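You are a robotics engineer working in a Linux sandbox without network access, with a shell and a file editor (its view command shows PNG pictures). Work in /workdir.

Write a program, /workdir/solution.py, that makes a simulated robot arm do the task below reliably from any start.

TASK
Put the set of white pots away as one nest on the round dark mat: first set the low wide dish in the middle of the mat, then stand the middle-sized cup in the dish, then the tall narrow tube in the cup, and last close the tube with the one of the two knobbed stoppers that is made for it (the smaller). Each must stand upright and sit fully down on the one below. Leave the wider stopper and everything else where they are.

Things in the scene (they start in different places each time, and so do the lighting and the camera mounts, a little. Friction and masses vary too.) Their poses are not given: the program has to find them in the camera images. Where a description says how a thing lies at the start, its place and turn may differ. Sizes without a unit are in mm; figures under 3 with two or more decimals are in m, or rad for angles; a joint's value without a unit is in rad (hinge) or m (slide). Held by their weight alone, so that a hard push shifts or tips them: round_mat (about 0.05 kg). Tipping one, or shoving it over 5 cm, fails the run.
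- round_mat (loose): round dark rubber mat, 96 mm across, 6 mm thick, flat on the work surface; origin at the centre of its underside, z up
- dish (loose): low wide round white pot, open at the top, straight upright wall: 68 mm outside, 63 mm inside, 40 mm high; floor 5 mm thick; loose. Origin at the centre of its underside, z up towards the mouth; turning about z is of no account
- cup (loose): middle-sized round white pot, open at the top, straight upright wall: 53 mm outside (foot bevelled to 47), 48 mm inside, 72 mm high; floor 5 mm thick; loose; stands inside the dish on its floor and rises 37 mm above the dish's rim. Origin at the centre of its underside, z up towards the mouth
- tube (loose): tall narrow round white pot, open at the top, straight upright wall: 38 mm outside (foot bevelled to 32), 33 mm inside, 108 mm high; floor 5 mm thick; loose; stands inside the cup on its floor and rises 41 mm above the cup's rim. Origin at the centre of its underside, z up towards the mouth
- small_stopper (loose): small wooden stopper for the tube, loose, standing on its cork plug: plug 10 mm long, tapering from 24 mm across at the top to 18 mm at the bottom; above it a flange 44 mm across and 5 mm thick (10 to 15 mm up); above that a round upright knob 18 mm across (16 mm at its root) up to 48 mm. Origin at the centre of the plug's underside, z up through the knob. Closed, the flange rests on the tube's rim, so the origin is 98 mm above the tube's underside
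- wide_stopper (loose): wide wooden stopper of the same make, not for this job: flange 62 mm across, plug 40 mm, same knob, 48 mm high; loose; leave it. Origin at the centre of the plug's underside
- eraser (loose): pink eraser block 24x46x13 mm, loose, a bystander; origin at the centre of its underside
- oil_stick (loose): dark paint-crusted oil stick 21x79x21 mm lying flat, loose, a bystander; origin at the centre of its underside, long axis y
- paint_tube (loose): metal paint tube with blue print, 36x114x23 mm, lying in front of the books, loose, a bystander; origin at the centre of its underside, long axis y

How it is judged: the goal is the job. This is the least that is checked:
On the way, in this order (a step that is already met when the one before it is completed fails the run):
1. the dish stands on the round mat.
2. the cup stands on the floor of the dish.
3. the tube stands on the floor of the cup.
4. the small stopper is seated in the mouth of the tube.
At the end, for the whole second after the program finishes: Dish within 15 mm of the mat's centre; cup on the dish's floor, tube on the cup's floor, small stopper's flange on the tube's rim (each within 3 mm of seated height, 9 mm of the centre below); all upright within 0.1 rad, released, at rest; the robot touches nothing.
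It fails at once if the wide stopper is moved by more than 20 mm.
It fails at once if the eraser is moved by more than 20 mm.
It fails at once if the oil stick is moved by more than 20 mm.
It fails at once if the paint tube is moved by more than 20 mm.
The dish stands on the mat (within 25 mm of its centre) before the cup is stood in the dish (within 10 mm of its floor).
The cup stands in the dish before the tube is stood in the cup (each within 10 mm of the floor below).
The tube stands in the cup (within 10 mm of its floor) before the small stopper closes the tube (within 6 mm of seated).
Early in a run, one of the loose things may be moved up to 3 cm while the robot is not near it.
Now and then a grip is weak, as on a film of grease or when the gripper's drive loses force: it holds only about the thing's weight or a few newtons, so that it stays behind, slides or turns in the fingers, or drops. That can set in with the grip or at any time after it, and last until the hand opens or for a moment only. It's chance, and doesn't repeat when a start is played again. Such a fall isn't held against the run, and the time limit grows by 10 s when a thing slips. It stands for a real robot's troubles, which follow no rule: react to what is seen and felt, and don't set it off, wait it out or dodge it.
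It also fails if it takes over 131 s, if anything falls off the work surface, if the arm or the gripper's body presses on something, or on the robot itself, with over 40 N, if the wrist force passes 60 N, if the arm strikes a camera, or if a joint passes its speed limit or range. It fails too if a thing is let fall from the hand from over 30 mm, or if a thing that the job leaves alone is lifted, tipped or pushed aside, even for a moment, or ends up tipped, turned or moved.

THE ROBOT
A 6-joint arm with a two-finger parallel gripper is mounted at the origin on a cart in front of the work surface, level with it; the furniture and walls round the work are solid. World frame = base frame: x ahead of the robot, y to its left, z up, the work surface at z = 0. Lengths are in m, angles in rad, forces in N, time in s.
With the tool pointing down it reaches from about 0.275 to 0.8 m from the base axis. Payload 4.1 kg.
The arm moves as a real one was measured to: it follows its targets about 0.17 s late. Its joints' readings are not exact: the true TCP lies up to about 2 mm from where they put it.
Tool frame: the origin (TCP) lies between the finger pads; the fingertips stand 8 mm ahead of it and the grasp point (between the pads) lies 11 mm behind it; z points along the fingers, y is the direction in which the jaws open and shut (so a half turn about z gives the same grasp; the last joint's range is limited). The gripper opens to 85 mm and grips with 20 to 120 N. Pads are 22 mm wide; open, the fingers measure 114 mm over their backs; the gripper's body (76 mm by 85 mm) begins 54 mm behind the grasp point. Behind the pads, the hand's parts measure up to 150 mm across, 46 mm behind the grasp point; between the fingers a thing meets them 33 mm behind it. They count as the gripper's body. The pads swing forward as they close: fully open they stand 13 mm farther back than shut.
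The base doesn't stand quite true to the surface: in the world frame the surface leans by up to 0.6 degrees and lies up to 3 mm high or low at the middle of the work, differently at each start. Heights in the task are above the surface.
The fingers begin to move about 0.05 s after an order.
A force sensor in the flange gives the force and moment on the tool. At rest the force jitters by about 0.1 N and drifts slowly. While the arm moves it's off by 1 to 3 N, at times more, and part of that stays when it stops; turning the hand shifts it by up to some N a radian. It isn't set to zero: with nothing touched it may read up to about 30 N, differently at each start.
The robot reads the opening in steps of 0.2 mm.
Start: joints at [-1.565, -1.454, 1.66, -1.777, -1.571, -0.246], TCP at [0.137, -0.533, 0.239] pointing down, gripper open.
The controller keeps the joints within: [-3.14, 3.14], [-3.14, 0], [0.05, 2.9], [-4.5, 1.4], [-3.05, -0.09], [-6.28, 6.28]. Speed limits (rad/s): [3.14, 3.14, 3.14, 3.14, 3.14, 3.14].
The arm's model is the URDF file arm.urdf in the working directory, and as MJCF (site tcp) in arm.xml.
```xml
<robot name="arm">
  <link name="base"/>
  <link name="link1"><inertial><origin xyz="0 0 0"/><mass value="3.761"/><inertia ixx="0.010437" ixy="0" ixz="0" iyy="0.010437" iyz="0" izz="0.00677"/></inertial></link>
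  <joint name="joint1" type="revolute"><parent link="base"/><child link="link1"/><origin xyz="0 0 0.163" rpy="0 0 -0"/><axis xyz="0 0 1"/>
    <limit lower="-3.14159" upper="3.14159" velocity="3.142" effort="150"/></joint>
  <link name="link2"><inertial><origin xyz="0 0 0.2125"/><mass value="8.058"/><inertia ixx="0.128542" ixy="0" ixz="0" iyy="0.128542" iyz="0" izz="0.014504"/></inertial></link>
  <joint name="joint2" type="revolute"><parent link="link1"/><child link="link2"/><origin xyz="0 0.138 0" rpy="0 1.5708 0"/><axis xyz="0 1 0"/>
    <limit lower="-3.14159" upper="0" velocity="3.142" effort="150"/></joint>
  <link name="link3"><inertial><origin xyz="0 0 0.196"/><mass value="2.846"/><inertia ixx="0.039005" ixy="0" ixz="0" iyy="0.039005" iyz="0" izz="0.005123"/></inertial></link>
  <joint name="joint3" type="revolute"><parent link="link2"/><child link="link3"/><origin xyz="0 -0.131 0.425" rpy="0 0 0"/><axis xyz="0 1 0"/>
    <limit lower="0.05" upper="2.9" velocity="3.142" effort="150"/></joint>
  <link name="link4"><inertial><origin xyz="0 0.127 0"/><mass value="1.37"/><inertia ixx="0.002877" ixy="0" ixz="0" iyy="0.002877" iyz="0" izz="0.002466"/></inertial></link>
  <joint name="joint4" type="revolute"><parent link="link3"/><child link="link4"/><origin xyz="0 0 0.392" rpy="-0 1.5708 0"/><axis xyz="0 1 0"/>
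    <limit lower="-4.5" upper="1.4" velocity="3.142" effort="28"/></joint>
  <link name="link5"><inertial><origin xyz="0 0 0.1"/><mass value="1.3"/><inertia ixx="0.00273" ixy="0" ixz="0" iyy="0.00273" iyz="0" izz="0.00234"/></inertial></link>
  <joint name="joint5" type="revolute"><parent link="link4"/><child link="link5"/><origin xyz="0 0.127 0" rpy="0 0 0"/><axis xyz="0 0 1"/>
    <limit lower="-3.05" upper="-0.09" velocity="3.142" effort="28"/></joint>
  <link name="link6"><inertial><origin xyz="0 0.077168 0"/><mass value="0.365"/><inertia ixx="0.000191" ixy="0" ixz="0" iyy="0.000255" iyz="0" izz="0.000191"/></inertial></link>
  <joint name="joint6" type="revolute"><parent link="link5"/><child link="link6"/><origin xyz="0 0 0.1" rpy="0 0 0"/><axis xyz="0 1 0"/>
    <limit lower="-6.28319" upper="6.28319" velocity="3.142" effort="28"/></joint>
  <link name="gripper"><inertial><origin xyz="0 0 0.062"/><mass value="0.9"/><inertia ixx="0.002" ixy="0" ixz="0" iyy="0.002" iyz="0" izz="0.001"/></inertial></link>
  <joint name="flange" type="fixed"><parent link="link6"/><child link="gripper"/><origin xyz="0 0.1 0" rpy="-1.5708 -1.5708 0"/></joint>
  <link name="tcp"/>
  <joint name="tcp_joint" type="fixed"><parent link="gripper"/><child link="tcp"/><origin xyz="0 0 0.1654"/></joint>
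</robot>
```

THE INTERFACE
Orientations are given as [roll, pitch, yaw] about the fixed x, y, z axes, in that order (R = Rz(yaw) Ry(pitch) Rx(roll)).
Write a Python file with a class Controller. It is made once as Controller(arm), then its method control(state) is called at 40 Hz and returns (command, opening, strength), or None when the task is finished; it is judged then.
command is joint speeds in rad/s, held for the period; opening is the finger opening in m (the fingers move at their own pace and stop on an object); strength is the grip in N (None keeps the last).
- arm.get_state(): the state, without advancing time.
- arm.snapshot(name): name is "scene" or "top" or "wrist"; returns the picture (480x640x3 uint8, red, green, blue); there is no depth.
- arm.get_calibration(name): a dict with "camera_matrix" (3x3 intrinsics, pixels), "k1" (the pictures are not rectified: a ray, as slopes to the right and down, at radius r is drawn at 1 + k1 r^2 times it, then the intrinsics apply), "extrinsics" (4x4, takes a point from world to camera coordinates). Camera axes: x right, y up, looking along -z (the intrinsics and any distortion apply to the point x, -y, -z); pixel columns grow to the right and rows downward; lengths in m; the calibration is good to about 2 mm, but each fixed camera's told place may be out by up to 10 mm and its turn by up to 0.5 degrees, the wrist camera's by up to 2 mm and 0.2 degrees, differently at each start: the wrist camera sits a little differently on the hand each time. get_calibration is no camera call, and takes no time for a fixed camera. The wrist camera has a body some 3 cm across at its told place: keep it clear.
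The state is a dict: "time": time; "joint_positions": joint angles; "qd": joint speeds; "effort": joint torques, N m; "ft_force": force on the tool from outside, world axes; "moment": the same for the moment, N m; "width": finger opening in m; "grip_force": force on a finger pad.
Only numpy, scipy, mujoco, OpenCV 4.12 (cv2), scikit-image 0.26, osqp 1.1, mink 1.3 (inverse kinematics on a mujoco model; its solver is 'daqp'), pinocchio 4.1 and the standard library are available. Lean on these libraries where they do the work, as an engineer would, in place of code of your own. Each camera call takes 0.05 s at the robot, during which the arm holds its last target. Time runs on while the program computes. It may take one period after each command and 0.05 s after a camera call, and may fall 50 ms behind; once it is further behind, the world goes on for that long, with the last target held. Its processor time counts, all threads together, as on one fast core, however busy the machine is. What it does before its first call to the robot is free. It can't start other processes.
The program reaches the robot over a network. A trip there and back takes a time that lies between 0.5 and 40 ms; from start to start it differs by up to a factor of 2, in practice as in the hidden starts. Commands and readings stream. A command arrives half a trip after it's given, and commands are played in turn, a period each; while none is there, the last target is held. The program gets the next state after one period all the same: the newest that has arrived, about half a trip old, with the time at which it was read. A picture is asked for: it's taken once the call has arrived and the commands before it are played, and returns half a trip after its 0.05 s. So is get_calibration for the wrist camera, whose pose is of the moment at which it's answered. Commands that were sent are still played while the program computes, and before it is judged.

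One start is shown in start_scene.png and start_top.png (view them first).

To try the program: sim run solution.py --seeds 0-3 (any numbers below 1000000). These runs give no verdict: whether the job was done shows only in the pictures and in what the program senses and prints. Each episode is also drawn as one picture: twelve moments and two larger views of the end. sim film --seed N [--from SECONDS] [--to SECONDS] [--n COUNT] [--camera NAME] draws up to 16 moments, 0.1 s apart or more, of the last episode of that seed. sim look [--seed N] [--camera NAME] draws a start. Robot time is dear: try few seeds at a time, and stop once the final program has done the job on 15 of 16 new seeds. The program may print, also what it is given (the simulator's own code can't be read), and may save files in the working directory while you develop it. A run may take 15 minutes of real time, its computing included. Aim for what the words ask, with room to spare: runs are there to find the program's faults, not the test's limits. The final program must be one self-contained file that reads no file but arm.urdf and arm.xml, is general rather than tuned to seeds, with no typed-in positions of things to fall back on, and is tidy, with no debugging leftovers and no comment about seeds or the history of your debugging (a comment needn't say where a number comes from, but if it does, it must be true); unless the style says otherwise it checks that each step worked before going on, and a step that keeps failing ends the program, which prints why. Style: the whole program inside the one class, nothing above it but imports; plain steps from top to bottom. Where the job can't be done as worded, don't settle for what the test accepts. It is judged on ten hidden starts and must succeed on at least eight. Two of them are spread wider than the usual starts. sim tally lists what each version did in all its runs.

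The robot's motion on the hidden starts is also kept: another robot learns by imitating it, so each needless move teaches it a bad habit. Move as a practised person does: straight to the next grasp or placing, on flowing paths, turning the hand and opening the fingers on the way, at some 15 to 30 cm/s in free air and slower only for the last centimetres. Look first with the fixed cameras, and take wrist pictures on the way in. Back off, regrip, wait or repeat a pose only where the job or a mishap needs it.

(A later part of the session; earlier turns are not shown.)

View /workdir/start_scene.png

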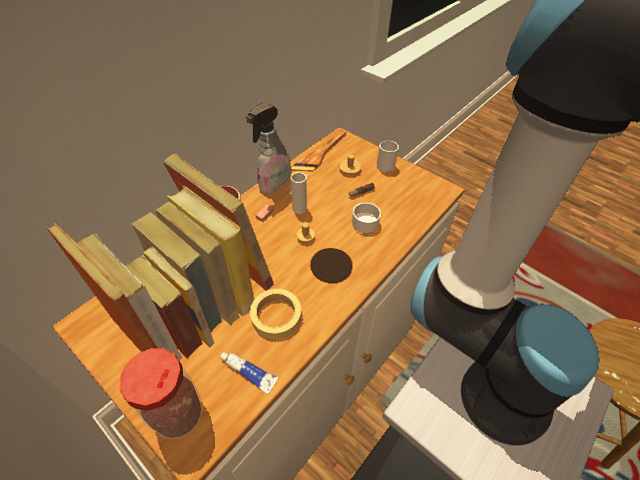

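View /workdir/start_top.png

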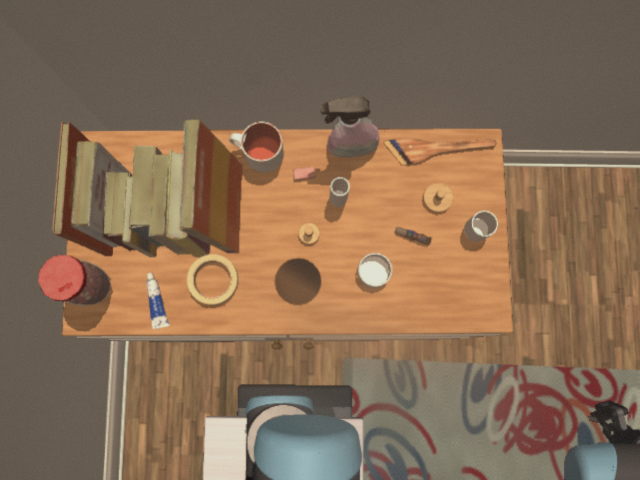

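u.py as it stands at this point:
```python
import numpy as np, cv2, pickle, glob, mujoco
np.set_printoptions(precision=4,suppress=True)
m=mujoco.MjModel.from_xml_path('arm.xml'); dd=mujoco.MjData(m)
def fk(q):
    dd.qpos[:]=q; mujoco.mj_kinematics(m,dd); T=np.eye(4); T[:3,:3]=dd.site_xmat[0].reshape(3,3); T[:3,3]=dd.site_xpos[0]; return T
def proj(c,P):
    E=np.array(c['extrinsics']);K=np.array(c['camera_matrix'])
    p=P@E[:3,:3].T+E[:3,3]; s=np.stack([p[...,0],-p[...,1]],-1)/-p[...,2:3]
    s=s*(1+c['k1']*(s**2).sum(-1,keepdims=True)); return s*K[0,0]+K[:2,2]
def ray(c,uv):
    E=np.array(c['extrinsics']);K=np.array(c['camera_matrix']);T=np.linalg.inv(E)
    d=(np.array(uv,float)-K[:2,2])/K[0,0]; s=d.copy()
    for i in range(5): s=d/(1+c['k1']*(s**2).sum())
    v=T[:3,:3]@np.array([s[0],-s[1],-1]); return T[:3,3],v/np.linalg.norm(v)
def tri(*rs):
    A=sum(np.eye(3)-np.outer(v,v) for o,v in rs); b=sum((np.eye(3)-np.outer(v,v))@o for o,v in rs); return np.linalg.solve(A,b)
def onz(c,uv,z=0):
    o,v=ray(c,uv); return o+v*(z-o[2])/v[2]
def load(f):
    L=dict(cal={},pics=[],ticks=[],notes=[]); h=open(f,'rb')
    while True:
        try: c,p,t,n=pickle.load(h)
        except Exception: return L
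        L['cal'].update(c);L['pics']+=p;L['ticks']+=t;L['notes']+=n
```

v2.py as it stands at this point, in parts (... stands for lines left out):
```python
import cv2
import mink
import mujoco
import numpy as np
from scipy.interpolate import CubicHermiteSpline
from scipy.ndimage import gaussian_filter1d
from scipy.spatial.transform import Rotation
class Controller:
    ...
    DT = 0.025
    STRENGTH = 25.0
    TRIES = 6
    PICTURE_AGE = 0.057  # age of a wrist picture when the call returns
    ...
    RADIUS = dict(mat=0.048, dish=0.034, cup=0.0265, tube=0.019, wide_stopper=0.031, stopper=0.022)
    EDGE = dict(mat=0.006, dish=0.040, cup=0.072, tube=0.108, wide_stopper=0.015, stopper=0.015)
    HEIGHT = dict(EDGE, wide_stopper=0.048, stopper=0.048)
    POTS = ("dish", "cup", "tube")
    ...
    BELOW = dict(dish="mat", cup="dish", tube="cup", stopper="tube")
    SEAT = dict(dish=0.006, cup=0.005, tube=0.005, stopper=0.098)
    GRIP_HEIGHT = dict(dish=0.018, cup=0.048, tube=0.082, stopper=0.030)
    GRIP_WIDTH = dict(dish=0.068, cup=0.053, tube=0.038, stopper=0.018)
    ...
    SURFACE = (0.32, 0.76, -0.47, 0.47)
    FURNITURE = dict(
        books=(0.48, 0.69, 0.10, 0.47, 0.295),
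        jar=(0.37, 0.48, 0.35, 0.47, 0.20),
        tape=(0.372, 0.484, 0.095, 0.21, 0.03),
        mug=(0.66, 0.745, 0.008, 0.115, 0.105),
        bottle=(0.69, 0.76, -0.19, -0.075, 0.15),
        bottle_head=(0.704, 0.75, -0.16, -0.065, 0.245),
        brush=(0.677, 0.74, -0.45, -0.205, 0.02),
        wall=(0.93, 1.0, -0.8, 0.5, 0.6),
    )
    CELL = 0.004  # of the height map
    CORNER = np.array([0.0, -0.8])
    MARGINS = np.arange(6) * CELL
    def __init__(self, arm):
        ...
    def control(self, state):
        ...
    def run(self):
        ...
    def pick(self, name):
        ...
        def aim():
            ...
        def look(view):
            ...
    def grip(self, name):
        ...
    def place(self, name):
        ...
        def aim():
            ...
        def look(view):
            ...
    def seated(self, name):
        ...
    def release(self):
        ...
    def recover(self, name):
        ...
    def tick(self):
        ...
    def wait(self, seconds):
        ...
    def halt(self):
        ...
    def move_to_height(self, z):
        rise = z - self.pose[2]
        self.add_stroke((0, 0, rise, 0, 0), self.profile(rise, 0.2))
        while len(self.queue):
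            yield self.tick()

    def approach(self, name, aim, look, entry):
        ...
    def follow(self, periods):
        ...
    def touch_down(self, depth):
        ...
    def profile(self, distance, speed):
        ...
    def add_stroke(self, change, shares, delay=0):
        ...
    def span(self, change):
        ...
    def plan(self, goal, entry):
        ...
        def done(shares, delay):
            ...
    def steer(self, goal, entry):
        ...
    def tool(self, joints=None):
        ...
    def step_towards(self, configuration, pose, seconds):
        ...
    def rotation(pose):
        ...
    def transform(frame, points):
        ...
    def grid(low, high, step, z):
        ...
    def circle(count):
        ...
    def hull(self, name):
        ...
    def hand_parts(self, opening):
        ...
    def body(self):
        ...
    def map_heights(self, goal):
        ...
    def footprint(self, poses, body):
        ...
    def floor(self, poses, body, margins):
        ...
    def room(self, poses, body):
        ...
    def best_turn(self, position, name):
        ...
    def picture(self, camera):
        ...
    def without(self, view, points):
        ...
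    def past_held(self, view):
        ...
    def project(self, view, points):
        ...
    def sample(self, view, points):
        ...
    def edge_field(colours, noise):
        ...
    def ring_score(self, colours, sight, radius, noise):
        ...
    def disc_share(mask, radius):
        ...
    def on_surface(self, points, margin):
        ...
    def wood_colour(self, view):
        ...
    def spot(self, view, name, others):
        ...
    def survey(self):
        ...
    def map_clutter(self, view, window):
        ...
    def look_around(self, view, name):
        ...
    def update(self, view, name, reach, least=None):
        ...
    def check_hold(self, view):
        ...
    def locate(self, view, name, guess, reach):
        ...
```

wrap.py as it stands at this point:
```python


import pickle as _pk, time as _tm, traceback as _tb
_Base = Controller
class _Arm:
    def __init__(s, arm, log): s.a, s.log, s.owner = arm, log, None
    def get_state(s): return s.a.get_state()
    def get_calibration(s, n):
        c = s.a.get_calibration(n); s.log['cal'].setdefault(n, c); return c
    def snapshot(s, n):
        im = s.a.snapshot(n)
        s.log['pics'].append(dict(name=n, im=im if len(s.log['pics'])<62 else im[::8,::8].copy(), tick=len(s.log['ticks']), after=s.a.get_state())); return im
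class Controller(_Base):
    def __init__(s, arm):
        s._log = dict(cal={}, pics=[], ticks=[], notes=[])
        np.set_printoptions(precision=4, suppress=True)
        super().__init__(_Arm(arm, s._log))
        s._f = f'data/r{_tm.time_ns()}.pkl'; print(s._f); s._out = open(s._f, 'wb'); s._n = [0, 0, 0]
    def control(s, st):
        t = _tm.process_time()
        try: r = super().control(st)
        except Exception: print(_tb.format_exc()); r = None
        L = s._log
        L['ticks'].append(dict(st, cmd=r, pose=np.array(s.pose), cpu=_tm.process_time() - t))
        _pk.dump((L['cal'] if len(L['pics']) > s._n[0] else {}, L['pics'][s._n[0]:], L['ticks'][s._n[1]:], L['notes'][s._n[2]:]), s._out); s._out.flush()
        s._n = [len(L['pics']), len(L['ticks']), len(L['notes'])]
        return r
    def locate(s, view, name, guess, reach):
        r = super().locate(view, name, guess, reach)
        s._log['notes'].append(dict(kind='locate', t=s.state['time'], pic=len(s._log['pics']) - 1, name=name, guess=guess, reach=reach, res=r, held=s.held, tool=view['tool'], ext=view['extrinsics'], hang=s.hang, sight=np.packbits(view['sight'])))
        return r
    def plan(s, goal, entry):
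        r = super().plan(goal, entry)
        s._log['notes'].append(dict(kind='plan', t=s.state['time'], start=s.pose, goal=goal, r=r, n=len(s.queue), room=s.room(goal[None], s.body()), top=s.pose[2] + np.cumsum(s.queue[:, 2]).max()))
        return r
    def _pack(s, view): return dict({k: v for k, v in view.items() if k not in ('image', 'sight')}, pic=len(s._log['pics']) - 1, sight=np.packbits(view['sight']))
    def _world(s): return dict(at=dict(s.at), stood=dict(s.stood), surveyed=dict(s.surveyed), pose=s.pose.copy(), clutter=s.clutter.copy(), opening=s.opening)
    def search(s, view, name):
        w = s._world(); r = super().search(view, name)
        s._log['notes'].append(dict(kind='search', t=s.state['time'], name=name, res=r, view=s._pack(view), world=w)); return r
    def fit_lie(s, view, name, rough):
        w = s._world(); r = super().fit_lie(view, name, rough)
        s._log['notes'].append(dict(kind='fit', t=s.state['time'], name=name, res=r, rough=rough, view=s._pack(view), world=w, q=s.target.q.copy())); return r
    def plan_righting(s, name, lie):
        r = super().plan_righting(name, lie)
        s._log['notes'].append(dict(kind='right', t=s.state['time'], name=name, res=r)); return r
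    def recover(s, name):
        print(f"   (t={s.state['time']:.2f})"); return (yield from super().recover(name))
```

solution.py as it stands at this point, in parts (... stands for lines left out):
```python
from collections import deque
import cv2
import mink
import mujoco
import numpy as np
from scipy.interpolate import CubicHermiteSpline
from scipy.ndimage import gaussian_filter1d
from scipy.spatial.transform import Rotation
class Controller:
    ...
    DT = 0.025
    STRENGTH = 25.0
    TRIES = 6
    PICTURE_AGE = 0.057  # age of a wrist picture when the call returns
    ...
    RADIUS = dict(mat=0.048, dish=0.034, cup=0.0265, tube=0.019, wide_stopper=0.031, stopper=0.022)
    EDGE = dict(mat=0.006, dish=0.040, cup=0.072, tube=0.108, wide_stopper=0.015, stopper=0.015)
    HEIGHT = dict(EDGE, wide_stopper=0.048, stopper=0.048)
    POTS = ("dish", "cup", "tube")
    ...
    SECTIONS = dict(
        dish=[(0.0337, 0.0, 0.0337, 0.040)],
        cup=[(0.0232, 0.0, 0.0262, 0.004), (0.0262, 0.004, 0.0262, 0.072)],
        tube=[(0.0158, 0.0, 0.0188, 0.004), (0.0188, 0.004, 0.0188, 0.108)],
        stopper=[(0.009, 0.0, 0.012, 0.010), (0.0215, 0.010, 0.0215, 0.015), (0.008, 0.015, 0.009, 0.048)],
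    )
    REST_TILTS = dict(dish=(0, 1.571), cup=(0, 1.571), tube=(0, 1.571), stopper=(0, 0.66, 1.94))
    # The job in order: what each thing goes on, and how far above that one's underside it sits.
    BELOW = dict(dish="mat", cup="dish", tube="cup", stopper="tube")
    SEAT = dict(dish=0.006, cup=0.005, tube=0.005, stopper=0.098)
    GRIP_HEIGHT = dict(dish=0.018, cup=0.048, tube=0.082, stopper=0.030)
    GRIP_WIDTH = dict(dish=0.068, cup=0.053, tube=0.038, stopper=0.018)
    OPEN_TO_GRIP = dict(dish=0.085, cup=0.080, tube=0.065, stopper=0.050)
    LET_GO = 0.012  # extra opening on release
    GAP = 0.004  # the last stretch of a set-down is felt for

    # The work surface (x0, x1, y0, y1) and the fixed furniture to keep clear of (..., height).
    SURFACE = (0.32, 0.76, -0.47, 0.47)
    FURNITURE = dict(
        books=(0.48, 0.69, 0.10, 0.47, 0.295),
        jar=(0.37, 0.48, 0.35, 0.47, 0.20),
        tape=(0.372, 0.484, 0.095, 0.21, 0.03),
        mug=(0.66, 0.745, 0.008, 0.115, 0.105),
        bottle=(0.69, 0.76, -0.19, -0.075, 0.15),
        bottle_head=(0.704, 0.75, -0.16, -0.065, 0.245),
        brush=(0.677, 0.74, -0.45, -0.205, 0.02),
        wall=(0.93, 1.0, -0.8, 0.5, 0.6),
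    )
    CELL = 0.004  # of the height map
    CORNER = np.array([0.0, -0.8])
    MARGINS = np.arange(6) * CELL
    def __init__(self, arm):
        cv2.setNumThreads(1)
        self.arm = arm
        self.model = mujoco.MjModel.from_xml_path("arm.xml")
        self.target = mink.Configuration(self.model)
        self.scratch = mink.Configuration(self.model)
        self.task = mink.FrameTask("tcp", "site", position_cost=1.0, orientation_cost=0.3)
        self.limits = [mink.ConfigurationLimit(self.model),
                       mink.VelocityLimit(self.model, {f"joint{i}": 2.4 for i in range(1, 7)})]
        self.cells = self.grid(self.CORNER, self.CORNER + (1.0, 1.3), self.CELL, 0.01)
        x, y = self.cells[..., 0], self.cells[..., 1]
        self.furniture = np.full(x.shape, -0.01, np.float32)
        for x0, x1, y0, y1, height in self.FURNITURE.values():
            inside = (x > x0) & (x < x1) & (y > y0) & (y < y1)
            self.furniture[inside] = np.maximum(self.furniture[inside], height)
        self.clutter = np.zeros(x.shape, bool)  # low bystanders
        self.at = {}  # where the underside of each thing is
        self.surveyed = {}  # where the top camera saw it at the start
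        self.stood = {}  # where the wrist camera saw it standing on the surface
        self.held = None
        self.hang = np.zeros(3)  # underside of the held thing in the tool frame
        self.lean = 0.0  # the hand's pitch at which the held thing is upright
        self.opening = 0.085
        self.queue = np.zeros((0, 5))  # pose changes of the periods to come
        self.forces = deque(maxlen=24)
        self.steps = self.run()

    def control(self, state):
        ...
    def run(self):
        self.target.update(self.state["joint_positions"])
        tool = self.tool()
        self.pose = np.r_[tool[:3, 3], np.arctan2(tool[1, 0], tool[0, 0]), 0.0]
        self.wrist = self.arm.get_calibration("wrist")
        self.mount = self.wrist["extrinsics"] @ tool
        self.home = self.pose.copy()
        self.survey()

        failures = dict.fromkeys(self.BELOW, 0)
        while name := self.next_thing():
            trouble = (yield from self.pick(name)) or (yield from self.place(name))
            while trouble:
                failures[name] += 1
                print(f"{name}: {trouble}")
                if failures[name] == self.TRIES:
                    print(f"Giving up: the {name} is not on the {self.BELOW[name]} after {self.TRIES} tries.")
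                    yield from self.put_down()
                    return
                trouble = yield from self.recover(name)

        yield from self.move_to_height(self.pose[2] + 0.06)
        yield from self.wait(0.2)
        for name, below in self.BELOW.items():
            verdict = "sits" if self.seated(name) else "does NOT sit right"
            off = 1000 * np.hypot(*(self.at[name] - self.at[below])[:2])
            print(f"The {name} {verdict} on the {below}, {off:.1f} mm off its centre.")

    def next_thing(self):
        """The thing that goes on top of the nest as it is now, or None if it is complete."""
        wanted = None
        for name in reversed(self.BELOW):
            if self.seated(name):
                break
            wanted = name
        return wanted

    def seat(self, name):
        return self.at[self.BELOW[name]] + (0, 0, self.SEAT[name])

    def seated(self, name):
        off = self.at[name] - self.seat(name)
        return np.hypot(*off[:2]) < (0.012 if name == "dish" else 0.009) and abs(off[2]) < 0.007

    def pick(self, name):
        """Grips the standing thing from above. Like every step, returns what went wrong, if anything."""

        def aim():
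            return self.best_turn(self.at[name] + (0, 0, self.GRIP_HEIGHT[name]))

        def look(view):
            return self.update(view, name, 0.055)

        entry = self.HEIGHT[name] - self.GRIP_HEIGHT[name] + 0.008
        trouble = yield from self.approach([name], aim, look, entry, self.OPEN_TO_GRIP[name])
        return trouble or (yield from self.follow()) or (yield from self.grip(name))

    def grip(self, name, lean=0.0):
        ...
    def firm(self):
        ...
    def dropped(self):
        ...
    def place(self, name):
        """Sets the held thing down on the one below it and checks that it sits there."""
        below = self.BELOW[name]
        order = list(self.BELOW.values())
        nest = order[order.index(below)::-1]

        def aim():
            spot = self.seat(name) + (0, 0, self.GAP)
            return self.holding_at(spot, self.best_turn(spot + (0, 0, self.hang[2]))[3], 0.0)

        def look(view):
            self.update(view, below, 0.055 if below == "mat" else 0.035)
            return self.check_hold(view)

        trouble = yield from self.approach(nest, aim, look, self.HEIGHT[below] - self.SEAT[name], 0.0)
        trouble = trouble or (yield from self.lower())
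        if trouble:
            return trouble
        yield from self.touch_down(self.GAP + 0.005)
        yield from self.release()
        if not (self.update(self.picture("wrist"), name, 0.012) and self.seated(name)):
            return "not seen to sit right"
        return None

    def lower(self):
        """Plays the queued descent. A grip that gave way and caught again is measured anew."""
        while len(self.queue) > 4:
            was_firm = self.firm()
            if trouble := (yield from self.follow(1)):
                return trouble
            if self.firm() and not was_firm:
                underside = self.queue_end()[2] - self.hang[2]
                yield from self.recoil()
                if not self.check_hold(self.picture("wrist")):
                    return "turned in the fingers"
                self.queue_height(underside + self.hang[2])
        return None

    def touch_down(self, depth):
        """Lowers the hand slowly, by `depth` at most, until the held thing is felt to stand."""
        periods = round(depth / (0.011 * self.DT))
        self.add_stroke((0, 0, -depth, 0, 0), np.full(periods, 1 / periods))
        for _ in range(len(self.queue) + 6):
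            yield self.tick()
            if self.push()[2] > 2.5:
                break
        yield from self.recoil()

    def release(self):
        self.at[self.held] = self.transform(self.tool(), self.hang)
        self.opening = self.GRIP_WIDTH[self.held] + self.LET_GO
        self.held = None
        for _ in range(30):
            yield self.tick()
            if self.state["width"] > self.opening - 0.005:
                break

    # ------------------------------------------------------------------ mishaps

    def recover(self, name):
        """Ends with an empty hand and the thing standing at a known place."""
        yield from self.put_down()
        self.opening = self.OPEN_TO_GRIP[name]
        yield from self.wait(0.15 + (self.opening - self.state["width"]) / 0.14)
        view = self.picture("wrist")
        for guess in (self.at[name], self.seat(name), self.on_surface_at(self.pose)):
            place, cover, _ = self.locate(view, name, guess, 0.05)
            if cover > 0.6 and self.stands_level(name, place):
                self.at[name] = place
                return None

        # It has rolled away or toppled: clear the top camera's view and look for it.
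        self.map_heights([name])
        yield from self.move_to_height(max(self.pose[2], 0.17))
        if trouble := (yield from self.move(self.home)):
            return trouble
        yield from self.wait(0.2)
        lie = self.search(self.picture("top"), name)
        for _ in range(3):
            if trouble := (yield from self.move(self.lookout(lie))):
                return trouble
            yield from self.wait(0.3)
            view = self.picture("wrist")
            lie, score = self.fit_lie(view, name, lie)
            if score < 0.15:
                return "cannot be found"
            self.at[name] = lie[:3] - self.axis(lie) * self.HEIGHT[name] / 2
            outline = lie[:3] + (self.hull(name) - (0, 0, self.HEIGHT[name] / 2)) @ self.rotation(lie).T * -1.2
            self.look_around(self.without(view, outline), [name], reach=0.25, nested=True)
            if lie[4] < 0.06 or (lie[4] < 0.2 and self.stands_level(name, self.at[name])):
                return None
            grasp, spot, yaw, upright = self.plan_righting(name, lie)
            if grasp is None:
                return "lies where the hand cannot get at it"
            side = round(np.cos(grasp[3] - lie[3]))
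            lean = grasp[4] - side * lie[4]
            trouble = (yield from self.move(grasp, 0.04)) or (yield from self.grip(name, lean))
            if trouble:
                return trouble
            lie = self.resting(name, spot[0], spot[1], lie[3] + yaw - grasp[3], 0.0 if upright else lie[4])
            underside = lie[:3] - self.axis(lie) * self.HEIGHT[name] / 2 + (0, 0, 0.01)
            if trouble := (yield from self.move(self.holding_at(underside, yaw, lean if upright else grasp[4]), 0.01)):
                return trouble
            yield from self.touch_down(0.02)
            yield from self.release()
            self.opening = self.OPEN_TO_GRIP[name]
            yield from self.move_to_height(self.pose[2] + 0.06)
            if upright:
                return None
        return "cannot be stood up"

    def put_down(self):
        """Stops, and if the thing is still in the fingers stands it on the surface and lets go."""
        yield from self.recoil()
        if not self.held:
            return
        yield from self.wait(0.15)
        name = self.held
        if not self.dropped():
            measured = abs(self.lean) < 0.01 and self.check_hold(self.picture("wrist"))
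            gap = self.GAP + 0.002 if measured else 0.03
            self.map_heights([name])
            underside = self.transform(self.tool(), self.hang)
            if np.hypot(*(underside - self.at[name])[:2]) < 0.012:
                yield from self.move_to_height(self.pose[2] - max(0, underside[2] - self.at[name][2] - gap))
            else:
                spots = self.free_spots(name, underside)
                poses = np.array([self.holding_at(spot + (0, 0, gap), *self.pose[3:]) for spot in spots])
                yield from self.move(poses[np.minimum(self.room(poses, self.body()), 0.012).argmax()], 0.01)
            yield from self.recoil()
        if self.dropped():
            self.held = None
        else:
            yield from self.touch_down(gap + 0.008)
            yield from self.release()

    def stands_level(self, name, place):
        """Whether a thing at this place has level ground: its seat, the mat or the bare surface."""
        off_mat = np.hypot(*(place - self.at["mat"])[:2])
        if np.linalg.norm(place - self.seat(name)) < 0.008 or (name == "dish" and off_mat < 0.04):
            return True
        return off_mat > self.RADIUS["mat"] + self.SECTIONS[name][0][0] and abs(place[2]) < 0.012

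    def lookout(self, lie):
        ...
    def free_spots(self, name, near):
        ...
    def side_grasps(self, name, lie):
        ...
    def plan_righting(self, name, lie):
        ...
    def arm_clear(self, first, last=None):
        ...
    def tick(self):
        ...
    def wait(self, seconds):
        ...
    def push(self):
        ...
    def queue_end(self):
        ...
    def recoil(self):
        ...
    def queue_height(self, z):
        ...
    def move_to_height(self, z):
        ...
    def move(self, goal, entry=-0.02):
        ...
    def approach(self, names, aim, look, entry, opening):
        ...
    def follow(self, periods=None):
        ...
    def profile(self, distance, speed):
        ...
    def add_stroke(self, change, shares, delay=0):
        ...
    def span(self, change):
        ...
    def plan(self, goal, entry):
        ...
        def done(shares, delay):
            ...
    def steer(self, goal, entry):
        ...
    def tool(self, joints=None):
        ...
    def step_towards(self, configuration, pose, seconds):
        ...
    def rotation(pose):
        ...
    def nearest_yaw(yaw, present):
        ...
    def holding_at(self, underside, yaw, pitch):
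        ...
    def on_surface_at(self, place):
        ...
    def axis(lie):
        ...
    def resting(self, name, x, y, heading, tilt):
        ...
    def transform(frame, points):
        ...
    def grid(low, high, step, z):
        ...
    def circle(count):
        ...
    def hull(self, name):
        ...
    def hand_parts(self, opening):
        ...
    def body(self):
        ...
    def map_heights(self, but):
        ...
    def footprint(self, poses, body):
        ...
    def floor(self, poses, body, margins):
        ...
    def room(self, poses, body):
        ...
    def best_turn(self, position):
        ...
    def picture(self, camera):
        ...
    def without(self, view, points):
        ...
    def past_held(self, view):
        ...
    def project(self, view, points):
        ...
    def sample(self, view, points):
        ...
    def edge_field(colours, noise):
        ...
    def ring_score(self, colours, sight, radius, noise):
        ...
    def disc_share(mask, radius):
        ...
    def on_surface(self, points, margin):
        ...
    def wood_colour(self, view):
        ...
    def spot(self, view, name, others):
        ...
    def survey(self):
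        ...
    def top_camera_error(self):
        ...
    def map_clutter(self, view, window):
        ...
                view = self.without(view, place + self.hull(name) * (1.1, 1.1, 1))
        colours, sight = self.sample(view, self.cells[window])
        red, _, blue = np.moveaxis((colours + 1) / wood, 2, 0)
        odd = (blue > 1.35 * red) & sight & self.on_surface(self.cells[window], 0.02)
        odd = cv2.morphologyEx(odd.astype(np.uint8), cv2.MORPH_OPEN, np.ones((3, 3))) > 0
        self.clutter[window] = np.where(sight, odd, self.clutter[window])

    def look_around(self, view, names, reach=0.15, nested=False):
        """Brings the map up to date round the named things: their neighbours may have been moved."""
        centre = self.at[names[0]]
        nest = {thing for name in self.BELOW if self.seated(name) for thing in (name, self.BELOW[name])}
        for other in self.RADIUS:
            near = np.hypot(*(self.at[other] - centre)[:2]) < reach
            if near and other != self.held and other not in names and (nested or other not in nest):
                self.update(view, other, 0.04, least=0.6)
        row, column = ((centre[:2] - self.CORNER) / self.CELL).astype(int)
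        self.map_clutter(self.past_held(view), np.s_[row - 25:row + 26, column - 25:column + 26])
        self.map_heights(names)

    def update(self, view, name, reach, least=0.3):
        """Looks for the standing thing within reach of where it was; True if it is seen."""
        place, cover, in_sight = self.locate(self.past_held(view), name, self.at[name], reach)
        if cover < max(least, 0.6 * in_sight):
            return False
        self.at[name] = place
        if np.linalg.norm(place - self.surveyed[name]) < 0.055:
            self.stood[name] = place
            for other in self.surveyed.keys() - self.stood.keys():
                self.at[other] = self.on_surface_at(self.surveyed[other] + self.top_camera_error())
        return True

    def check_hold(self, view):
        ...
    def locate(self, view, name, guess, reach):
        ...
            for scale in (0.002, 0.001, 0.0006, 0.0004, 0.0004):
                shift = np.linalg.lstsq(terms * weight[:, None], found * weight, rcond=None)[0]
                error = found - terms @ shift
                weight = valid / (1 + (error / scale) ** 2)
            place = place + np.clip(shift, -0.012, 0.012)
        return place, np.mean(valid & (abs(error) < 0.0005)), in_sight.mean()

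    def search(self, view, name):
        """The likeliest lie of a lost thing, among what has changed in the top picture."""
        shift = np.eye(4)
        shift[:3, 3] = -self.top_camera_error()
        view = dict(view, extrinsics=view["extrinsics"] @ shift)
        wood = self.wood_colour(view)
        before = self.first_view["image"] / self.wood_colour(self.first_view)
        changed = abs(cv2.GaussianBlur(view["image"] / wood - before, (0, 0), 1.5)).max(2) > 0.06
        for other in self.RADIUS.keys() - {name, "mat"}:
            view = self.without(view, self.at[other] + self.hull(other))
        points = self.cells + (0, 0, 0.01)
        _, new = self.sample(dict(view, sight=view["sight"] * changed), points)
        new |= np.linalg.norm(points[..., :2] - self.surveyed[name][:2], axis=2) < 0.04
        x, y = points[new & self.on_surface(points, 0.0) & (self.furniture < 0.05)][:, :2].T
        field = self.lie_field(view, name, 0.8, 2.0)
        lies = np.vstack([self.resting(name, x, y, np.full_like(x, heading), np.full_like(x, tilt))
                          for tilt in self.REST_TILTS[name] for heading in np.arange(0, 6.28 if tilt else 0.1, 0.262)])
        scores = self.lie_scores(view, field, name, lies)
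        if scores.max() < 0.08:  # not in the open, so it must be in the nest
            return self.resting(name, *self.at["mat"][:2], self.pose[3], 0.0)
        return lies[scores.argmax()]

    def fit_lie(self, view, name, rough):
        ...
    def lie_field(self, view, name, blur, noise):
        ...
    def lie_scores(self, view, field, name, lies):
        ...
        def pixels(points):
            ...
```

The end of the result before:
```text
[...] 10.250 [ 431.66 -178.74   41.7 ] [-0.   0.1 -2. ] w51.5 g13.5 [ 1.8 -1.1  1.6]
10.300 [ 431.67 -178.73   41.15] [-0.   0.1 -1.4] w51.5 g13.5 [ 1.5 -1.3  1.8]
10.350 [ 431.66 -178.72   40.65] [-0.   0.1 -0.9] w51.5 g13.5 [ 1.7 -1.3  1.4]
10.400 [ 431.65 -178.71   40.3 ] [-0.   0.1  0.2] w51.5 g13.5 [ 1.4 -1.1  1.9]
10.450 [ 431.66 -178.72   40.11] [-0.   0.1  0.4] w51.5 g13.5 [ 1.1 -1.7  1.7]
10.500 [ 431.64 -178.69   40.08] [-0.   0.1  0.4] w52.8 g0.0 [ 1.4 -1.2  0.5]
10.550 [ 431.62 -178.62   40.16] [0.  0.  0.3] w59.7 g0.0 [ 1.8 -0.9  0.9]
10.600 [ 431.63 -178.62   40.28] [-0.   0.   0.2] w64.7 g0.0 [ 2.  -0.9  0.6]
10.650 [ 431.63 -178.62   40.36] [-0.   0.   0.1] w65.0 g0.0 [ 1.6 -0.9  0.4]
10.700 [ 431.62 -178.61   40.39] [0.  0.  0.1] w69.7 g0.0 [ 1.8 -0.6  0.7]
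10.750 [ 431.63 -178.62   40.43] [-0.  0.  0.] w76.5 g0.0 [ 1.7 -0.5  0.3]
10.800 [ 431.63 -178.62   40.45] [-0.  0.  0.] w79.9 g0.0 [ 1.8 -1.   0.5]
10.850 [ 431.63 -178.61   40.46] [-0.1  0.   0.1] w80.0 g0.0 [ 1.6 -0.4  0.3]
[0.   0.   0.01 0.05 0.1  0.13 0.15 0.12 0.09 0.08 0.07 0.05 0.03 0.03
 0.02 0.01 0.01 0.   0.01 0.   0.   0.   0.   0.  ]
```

```bash
cd /workdir; cat > t.py <<'E'
from u import *
from solution import Controller as C
from scipy.ndimage import gaussian_filter1d
s=C(None)
rows=[]
for f in sorted(glob.glob('data/r*'))[2:]:
  L=load(f)
  for n in L['notes']:
    if n['kind']=='locate' and n['name'] in s.POTS and n['res'][1]>.25:
        v=dict(L['cal']['wrist'],extrinsics=n['ext'],image=L['pics'][n['pic']]['im'],sight=np.unpackbits(n['sight']).reshape(480,640))
        for tag,p in (('log',n['res']),('tight',s.locate(v,n['name'],n['guess'],.003))):
            if tag=='tight' and not (n['held'] and s.BELOW[n['held']]==n['name']): continue
            o=s.circle(96);r=s.RADIUS[n['name']]*.99;off,sp=np.linspace(-.0015,.0015,31,retstep=True);E=[];ok=True
            for rr in (r,r-.0025):
                c,sg=s.sample(v,(p[0]+(0,0,s.EDGE[n['name']])+rr*o)[:,None]+off[:,None]*o[:,None]);ok=ok&sg[:,15]
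                E.append(np.linalg.norm(gaussian_filter1d(c,3,1,order=1,mode='nearest'),axis=2)*10)
            m=np.minimum(*E)[:,10:21].max(1)[ok]
            rows.append((np.mean(m>4),f[-9:-4],n['pic'],n['name'],n['held'],tag,np.round((p[0]-n['guess'])*1e3),round(p[1]/p[2],2),round(p[2],2),[round(float(np.mean(m>t)),2) for t in (2,3,4,6)]))
for r in sorted(rows,key=lambda r:r[0]):
    if r[0]<.8 or r[5]=='tight': print(*r[1:])
print(len(rows))
E
python t.py
```

```text
50042 41 tube None log [33. 16. -4.] 0.36 0.86 [0.68, 0.38, 0.15, 0.04]
50042 41 dish None log [  7. -23.  -5.] 0.47 0.55 [0.71, 0.4, 0.19, 0.08]
50042 9 dish cup log [ 7. -4. -7.] 0.8 0.58 [0.88, 0.62, 0.27, 0.12]
50042 36 dish cup log [-6.  0. -7.] 0.61 0.56 [0.67, 0.46, 0.28, 0.19]
50042 16 cup cup log [-2. -4.  1.] 0.42 0.68 [0.72, 0.5, 0.34, 0.22]
50042 15 dish cup log [ 6. -6. -9.] 0.7 0.62 [0.85, 0.55, 0.35, 0.3]
50042 37 dish cup log [-1.  0. -5.] 0.7 0.58 [0.89, 0.68, 0.39, 0.21]
50042 37 dish cup tight [-0.  0. -6.] 0.77 0.58 [0.86, 0.68, 0.41, 0.18]
36788 9 cup None log [-4.  5.  6.] 0.55 1.0 [0.76, 0.54, 0.41, 0.36]
54976 8 dish cup log [26. -1.  8.] 0.54 0.58 [0.95, 0.58, 0.44, 0.2]
50042 39 cup None log [ 9. -2.  6.] 0.52 1.0 [0.65, 0.49, 0.45, 0.44]
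50042 39 cup None log [ 8. -2.  6.] 0.54 1.0 [0.74, 0.54, 0.47, 0.45]
01841 13 dish cup log [-4. -2. -9.] 0.59 0.6 [0.82, 0.63, 0.47, 0.35]
54976 19 dish None log [33. 14. 13.] 0.47 0.62 [0.79, 0.55, 0.5, 0.41]
50042 42 dish None log [-4. 25. -8.] 0.58 1.0 [0.85, 0.67, 0.53, 0.31]
50042 42 tube None log [29. 19. -1.] 0.41 0.91 [0.8, 0.66, 0.54, 0.27]
54976 9 dish cup log [  4.  -3. -10.] 0.62 0.57 [0.85, 0.71, 0.58, 0.4]
54976 14 cup tube log [ 31. -10.  12.] 0.61 0.46 [0.95, 0.75, 0.59, 0.3]
50042 26 cup cup log [ 0.  0. -0.] 0.98 0.67 [1.0, 0.88, 0.77, 0.75]
50042 42 cup None log [-2.  0. -1.] 0.98 1.0 [0.94, 0.85, 0.77, 0.75]
50042 26 dish cup log [-0. -4.  1.] 0.59 0.6 [0.89, 0.84, 0.77, 0.68]
50042 36 cup cup log [ 1.  0. -1.] 1.0 0.67 [0.95, 0.89, 0.78, 0.75]
50042 37 cup cup log [-0.  0.  0.] 1.0 0.67 [0.98, 0.89, 0.78, 0.75]
50042 9 cup cup log [-0.  0. -0.] 0.95 0.69 [0.98, 0.91, 0.79, 0.76]
50042 24 cup None log [-0.  2. -0.] 0.99 1.0 [0.99, 0.91, 0.79, 0.77]
50042 35 cup None log [ 1. -0.  0.] 1.0 1.0 [0.98, 0.89, 0.79, 0.77]
50042 25 cup cup log [-0. -0. -0.] 0.98 0.67 [0.95, 0.84, 0.8, 0.75]
50042 9 dish cup tight [1. 0. 2.] 0.9 0.51 [0.98, 0.94, 0.84, 0.51]
50042 31 cup tube tight [-1.  1.  9.] 0.68 0.61 [1.0, 0.93, 0.86, 0.66]
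54976 8 dish cup tight [-1.  1. -3.] 0.86 0.39 [0.95, 0.89, 0.86, 0.84]
50042 15 dish cup tight [ 0. -1.  2.] 0.91 0.57 [0.98, 0.96, 0.93, 0.71]
50042 36 dish cup tight [-1. -1.  0.] 0.93 0.28 [1.0, 1.0, 0.96, 0.96]
54976 9 dish cup tight [0. 0. 1.] 0.98 0.52 [1.0, 1.0, 1.0, 1.0]
54976 14 cup tube tight [ 2. -2.  0.] 1.0 0.21 [1.0, 1.0, 1.0, 1.0]
54976 15 cup tube tight [ 3. -2.  3.] 0.95 0.57 [1.0, 1.0, 1.0, 1.0]
01841 12 dish cup tight [0. 1. 0.] 0.99 0.76 [1.0, 1.0, 1.0, 1.0]
01841 13 dish cup tight [ 0. -0.  0.] 0.96 0.55 [1.0, 1.0, 1.0, 1.0]
01841 17 cup tube tight [ 2.  1. -1.] 0.95 1.0 [1.0, 1.0, 1.0, 1.0]
01841 18 cup tube tight [-2. -1.  2.] 0.93 0.61 [1.0, 1.0, 1.0, 1.0]
01841 22 tube stopper tight [ 0.  0. -1.] 0.99 1.0 [1.0, 1.0, 1.0, 1.0]
01841 23 tube stopper tight [ 0. -0.  1.] 0.98 0.55 [1.0, 1.0, 1.0, 1.0]
50042 14 dish cup tight [1. 3. 7.] 0.95 0.78 [1.0, 1.0, 1.0, 0.97]
50042 25 dish cup tight [ 0.  2. -0.] 1.0 0.82 [1.0, 1.0, 1.0, 1.0]
50042 26 dish cup tight [ 0. -2.  1.] 0.89 0.57 [1.0, 1.0, 1.0, 0.98]
50042 30 cup tube tight [ 1.  2. -2.] 0.86 1.0 [1.0, 1.0, 1.0, 0.95]
36788 12 dish cup tight [-1.  1.  0.] 1.0 0.85 [1.0, 1.0, 1.0, 1.0]
36788 13 dish cup tight [ 1. -0.  1.] 1.0 0.57 [1.0, 1.0, 1.0, 1.0]
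36788 17 cup tube tight [ 0.  2. -1.] 0.96 0.94 [1.0, 1.0, 1.0, 1.0]
36788 18 cup tube tight [ 0. -1.  2.] 0.95 0.61 [1.0, 1.0, 1.0, 1.0]
36788 22 tube stopper tight [-0.  0. -0.] 0.98 1.0 [1.0, 1.0, 1.0, 1.0]
36788 23 tube stopper tight [0. 1. 1.] 0.94 0.54 [1.0, 1.0, 1.0, 1.0]
168
```

```bash
cd /workdir; cat > ed.py <<'E'
s=open('solution.py').read()
def between(a,b,new):
    global s
    i=s.index(a); j=s.index(b,i) if b else len(s); s=s[:i]+new+s[j:]
def rep(a,b):
    global s
    assert s.count(a)==1,(s.count(a),a); s=s.replace(a,b)
def save(): open('solution.py','w').write(s)
E
grep -c "self.nest" solution.py; python - <<'E'
from ed import *
rep("GAP = 0.004","GAP = 0.003")
rep("        self.held = None\n        self.hang = np.zeros(3)","        self.nest = [\"mat\"]  # what is in place so far, from the bottom up\n        self.held = None\n        self.hang = np.zeros(3)")
between("        while name := self.next_thing():","            trouble = (yield from self.pick",'''        while "stopper" not in self.nest:
            name = list(self.BELOW)[len(self.nest) - 1]
''')
rep('''                trouble = yield from self.recover(name)
''','''                trouble = yield from self.recover(name)
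            if self.seated(name):
                self.nest.append(name)
            elif name == "cup" and not self.seated("dish"):
                self.nest.pop()
''')
between("    def next_thing(","    def seat(","")
rep('''        trouble = yield from self.approach([name], aim, look, entry, self.OPEN_TO_GRIP[name])
        return trouble or''','''        away = self.at[name] + (0, 0, self.GRIP_HEIGHT[name]) - self.pose[:3]
        if np.hypot(*away[:2]) < 0.005 and abs(away[2]) < entry and abs(self.pose[4]) < 0.01:
            self.add_stroke((*away, 0, 0), self.profile(np.linalg.norm(away), 0.15))  # the fingers are round it
        elif trouble := (yield from self.approach([name], aim, look, entry, self.OPEN_TO_GRIP[name])):
            return trouble
        return''')
rep('''        order = list(self.BELOW.values())
        nest = order[order.index(below)::-1]
''','')
rep('''            self.update(view, below, 0.055 if below == "mat" else 0.035)
            return self.check_hold(view)

        trouble = yield from self.approach(nest,''','''            self.check_nest(view)
            return self.check_hold(view)

        trouble = yield from self.approach(self.nest,''')
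rep('''        yield from self.touch_down(self.GAP + 0.005)
        yield from self.release()
''','''        yield from self.set_down(self.GAP)
''')
rep("while len(self.queue) > 4:","while len(self.queue):")
between("    def touch_down(","    # ------------------------------------------------------------------ mishaps",'''    def set_down(self, gap):
        """Lowers the held thing slowly until it is felt to stand, and lets go.

        A slack grip cannot pass on the touch, so then the hand only closes the expected gap.
        """
        expected = self.pose[2] - gap
        while self.push()[2] < 2.5 and self.tool()[2, 3] > expected - (0.006 if self.firm() else 0.0):
            self.add_stroke((0, 0, -0.007 * self.DT, 0, 0), [1.0])
            yield self.tick()
        self.at[self.held] = self.transform(self.tool(), self.hang)
        self.opening = self.GRIP_WIDTH[self.held] + self.LET_GO
        self.held = None
        yield from self.recoil()
        for _ in range(30):
            yield self.tick()
            if self.state["width"] > self.opening - 0.005:
                break

''')
rep('''            place, cover, _ = self.locate(view, name, guess, 0.05)
            if cover > 0.6 and self.stands_level(name, place):''','''            place, quality, in_sight = self.locate(view, name, guess, 0.05)
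            if quality > 0.75 and in_sight > 0.6 and self.stands_level(name, place):''')
rep('''            self.look_around(self.without(view, outline), [name], reach=0.25, nested=True)
''','''            view = self.without(view, outline)
            self.check_nest(view)
            self.look_around(view, [name], reach=0.25)
''')
rep("/ 2 + (0, 0, 0.01)\n","/ 2 + (0, 0, 0.007)\n")
rep('''            yield from self.touch_down(0.02)
            yield from self.release()
''','''            yield from self.set_down(0.007)
''')
between("        yield from self.wait(0.15)\n        name = self.held","    def stands_level(",'''        yield from self.wait(0.2)
        name = self.held
        if not self.dropped():
            measured = abs(self.lean) < 0.01 and self.check_hold(self.picture("wrist"))
            gap = self.GAP + 0.001 if measured else 0.02
            self.map_heights([name])
            underside = self.transform(self.tool(), self.hang)
            if np.hypot(*(underside - self.at[name])[:2]) < 0.012:
                height = self.pose[2] - self.tool()[2, 3] + underside[2] - self.at[name][2]
                gap = min(gap, height)
                yield from self.move_to_height(self.pose[2] - height + gap)
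            else:
                spots = self.free_spots(name, underside)
                poses = np.array([self.holding_at(spot + (0, 0, gap), *self.pose[3:]) for spot in spots])
                if (yield from self.move(poses[np.minimum(self.room(poses, self.body()), 0.012).argmax()], 0.01)):
                    yield from self.recoil()
        if self.dropped():
            self.held = None
        else:
            yield from self.set_down(gap)

''')
between("    def look_around(","        row, column = ((centre",'''    def look_around(self, view, names, reach=0.15):
        """Brings the map up to date round the named things: their neighbours may have been moved."""
        centre = self.at[names[-1]]
        for other in self.RADIUS:
            if other not in (self.held, *names, *self.nest) and np.hypot(*(self.at[other] - centre)[:2]) < reach:
                self.update(view, other, 0.04, least=0.6)
''')
between("    def update(","    def search(",'''    def update(self, view, name, reach, least=0.35):
        """Looks for the standing thing within reach of where it was; True if enough of it is seen."""
        place, quality, in_sight = self.locate(self.past_held(view), name, self.at[name], reach)
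        if in_sight < least or quality < (0.7 if name in self.POTS else 0.55):
            return False
        self.at[name] = place
        if np.linalg.norm(place - self.surveyed[name]) < 0.055:
            self.stood[name] = place
        self.unseen.discard(name)
        for other in self.unseen:
            self.at[other] = self.on_surface_at(self.surveyed[other] + self.top_camera_error())
        return True

    def check_nest(self, view):
        """Follows the top of the nest. Among its many circles, only a very good fit may lie far off."""
        top = self.nest[-1]
        if top == "mat":
            self.update(view, top, 0.055, least=0.25)
            return
        for reach, needed, trust in ((0.003, 0.75, 0.5), (0.04, 0.88, 1.0)):
            place, quality, in_sight = self.locate(self.past_held(view), top, self.at[top], reach, free_height=False)
            if quality > needed:
                if in_sight > 0.4:
                    shift = trust * (place - self.at[top])
                    self.at.update({name: self.at[name] + shift for name in self.nest[1:]})
                return

    def check_hold(self, view):
        """Measures how far the thing hangs below the fingers; False if it has turned in them."""
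        for slide in (0.0, 0.007, 0.014, 0.021, 0.028, -0.007):
            guess = self.transform(view["tool"], self.hang + (0, 0, slide))
            place, quality, _ = self.locate(view, self.held, guess, 0.004)
            hang = self.transform(np.linalg.inv(view["tool"]), place)
            if quality > (0.7 if self.held in self.POTS else 0.55) and abs(hang[0] - self.hang[0]) < 0.004:
                self.hang = hang
                return True
        return False

    def locate(self, view, name, guess, reach, free_height=True):
        """Finds a standing thing by its circles in a wrist picture.

        Returns its underside, the quality of the fit (0 to 1) and the share of it that is in sight.
        """
        stopper = "stopper" in name
        radius = self.RADIUS[name] * (0.975 if stopper else 0.99)  # the things are faceted
        step, size = 0.0011, radius + reach + 0.004
        points = self.grid(guess - size, guess + size, step, guess[2] + self.EDGE[name])
        score = self.ring_score(*self.sample(view, points), (radius - 0.00125 * (name in self.POTS)) / step, 1.0)
        circles = [(radius, self.EDGE[name], 96)]
        if stopper:
            circles.append((0.0087, self.HEIGHT[name], 40))
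            score += 0.4 * self.ring_score(*self.sample(view, points + (0, 0, 0.033)), 0.0087 / step, 1.0)
        points[..., 2] = guess[2]
        score[np.linalg.norm(points - guess, axis=2) > reach] = 0

        best, best_merit = (guess, 0.0, 0.0), 0.0
        for _ in range(4):
            if score.max() < 0.05 or best_merit > 0.75:
                break
            peak = points[np.unravel_index(score.argmax(), score.shape)]
            score[np.linalg.norm(points - peak, axis=2) < 0.004] = 0
            place, quality, merit, in_sight = self.fit_circles(view, name, circles, peak, free_height)
            if merit > best_merit and in_sight > 0.15 and abs(place[2] - guess[2]) < 0.011:
                best, best_merit = (place, quality, in_sight), merit
        return best

    def fit_circles(self, view, name, circles, place, free_height):
        """Refines a place on pairs of edges: both sides of a rim, or the top and bottom of a disc.

        Also returns the shares of the points in sight that lie on an edge and that lie on both
        of a rim's edges, and the share of the points that are in sight.
        """
        pot = name in self.POTS
        eye = np.linalg.inv(view["extrinsics"])[:3, 3]
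        outward = np.vstack([self.circle(count) for _, _, count in circles])
        model = np.vstack([radius * self.circle(count) + (0, 0, z) for radius, z, count in circles])
        thickness = (0.005 if name == "mat" else 0.003) * (model[:, 2] == self.EDGE[name])
        for band in (0.003, 0.0015):
            offsets, spacing = np.linspace(-band, band, 31, retstep=True)
            first = place + model
            slant = np.sum((first - eye) * outward, 1) / (eye[2] - first[:, 2])
            second = first - (0.0025 * outward if pot else np.outer(thickness * (slant < 0), (0, 0, 1)))
            slopes, in_sight = [], True
            for edge in (first, second):
                colours, sight = self.sample(view, edge[:, None] + offsets[:, None] * outward[:, None])
                slope = gaussian_filter1d(colours, 0.0003 / spacing, 1, order=1, mode="nearest")
                slopes.append(np.linalg.norm(slope, axis=2) * 0.001 / spacing)
                in_sight = in_sight & sight[:, 15]
            response = (slopes[0] + 3) * (slopes[1] + 3)
            peak = np.arange(len(model)), response.argmax(1)
            found = offsets[peak[1]]
            valid = in_sight & (abs(found) < 0.9 * band) & (response[peak] > 30)
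            # The apparent size gives the height, if enough of the thing shows.
            terms = np.c_[outward[:, :2], slant * (free_height and valid.mean() > 0.4)]
            weight = 1.0 * valid
            for scale in (0.002, 0.001, 0.0006, 0.0004, 0.0004):
                shift = np.linalg.lstsq(terms * weight[:, None], found * weight, rcond=None)[0]
                error = found - terms @ shift
                weight = valid / (1 + (error / scale) ** 2)
            place = place + np.clip(shift, -0.012, 0.012)
        on_edge = valid & (abs(error) < 0.0005)
        on_both = on_edge & (np.minimum(*slopes)[peak] > 2.5) if pot else on_edge
        count = max(in_sight.sum(), 1)
        return place, on_edge.sum() / count, on_both.sum() / count, in_sight.mean()

''')
rep("        self.nest = [","        self.unseen = set(self.RADIUS)  # not yet seen by the wrist camera\n        self.nest = [")
rep('''        yield from self.put_down()
        self.opening''','''        yield from self.put_down()
        self.unseen.discard(name)
        self.opening''')
save()
w=open('wrap.py').read()
w=w.replace("def locate(s, view, name, guess, reach):","def locate(s, view, name, guess, reach, **k):").replace("super().locate(view, name, guess, reach)","super().locate(view, name, guess, reach, **k)")
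open('wrap.py','w').write(w)
E
cat > topple.py <<'E'
    _todo = dict(cup=0.9, tube=0.5, stopper=1.0)
    def place(s, name):
        if name not in s._todo: return (yield from super().place(name))
        p = -s._todo[name]; s._todo = {k: v for k, v in s._todo.items() if k != name}
        s.map_heights([name]); best = None
        for spot in s.free_spots(name, np.array([.5, -.2, 0])):
            for yaw in s.pose[3] + np.radians([0, 45, -45, 90, -90, 135, -135, 180]):
                g = s.holding_at(spot + (0, 0, .006 + s.SECTIONS[name][-1][0] * abs(np.sin(p)) + .008 * (name == 'stopper')), yaw, p)
                fall = np.array([(*(spot[:2] - d * np.array([np.cos(yaw), np.sin(yaw)])), 0, 0, 0) for d in np.linspace(0, s.HEIGHT[name] + .01, 5)])
                if s.on_surface(fall, .07).all() and s.room(fall, .035 * s.circle(16)).min() > .01 and s.room(g[None], s.body())[0] > .01 and s.arm_clear(g): best = g; break
            if best is not None: break
        if best is None: return (yield from super().place(name))
        tr = yield from s.move(best, .01)
        if tr: return tr
        yield from s.wait(.3); s.opening = .085; s.held = None; s.add_stroke((0, 0, .1, 0, 0), s.profile(.1, .3)); yield from s.wait(1.2)
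        g = s.pose.copy(); g[4] = 0; yield from s.move(g)
        return 'TEST: toppled on purpose'
E
cat solution.py wrap.py > dev.py; time sim run dev.py --seeds 2-3;  cat solution.py wrap.py topple.py > dev2.py; sim run dev2.py --seeds 5-6
```

```text
0
seed 2: ran (25.77 s, 0.14 s of it while the program computed)
  peaks (forces smoothed over 0.04 s; joint_speed as a share of its limit): {'wrist_N': 19.32, 'joint_speed': 0.23}
  printed:
    data/r1799218189412392671.pkl
    The dish sits on the mat, 0.5 mm off its centre.
    The cup sits on the dish, 0.5 mm off its centre.
    The tube sits on the cup, 0.6 mm off its centre.
    The stopper sits on the tube, 0.0 mm off its centre.
seed 3: ran (26.9 s, 0.47 s of it while the program computed)
  peaks (forces smoothed over 0.04 s; joint_speed as a share of its limit): {'wrist_N': 11.94, 'joint_speed': 0.51}
  printed:
    data/r1799218189409715365.pkl
    The dish sits on the mat, 1.3 mm off its centre.
    The cup sits on the dish, 0.5 mm off its centre.
    The tube sits on the cup, 0.9 mm off its centre.
    The stopper sits on the tube, 0.2 mm off its centre.
seed 2 drawn, picture: /workdir/pics/film_10_2.png
seed 3 drawn, picture: /workdir/pics/film_10_3.png
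2 run
seed 5: ran (71.49 s, 7.71 s of it while the program computed)
  peaks (forces smoothed over 0.04 s; joint_speed as a share of its limit): {'wrist_N': 13.93, 'joint_speed': 0.59}
  printed:
    data/r1799218241568555171.pkl
    cup: TEST: toppled on purpose
       (t=16.45)
    cup: bumped into something
       (t=37.73)
    cup: lies where the hand cannot get at it
       (t=46.40)
    cup: lies where the hand cannot get at it
       (t=53.71)
    cup: lies where the hand cannot get at it
       (t=61.00)
    cup: lies where the hand cannot get at it
    Giving up: the cup is not on the dish after 6 tries.
seed 6: stopped at 61.40 s: the force at the wrist passed 60 N (61.4 s, 1.77 s of it while the program computed)
  peaks (forces smoothed over 0.04 s; joint_speed as a share of its limit): {'wrist_N': 63.88, 'joint_speed': 0.66}
  printed:
    data/r1799218241546496266.pkl
    cup: TEST: toppled on purpose
       (t=15.28)
    tube: TEST: toppled on purpose
       (t=42.98)
    tube: bumped into something
       (t=61.36)
seed 5 drawn, picture: /workdir/pics/film_12_5.png
seed 6 drawn, picture: /workdir/pics/film_12_6.png
2 run

real	0m51.828s
user	0m0.023s
sys	0m0.011s
```

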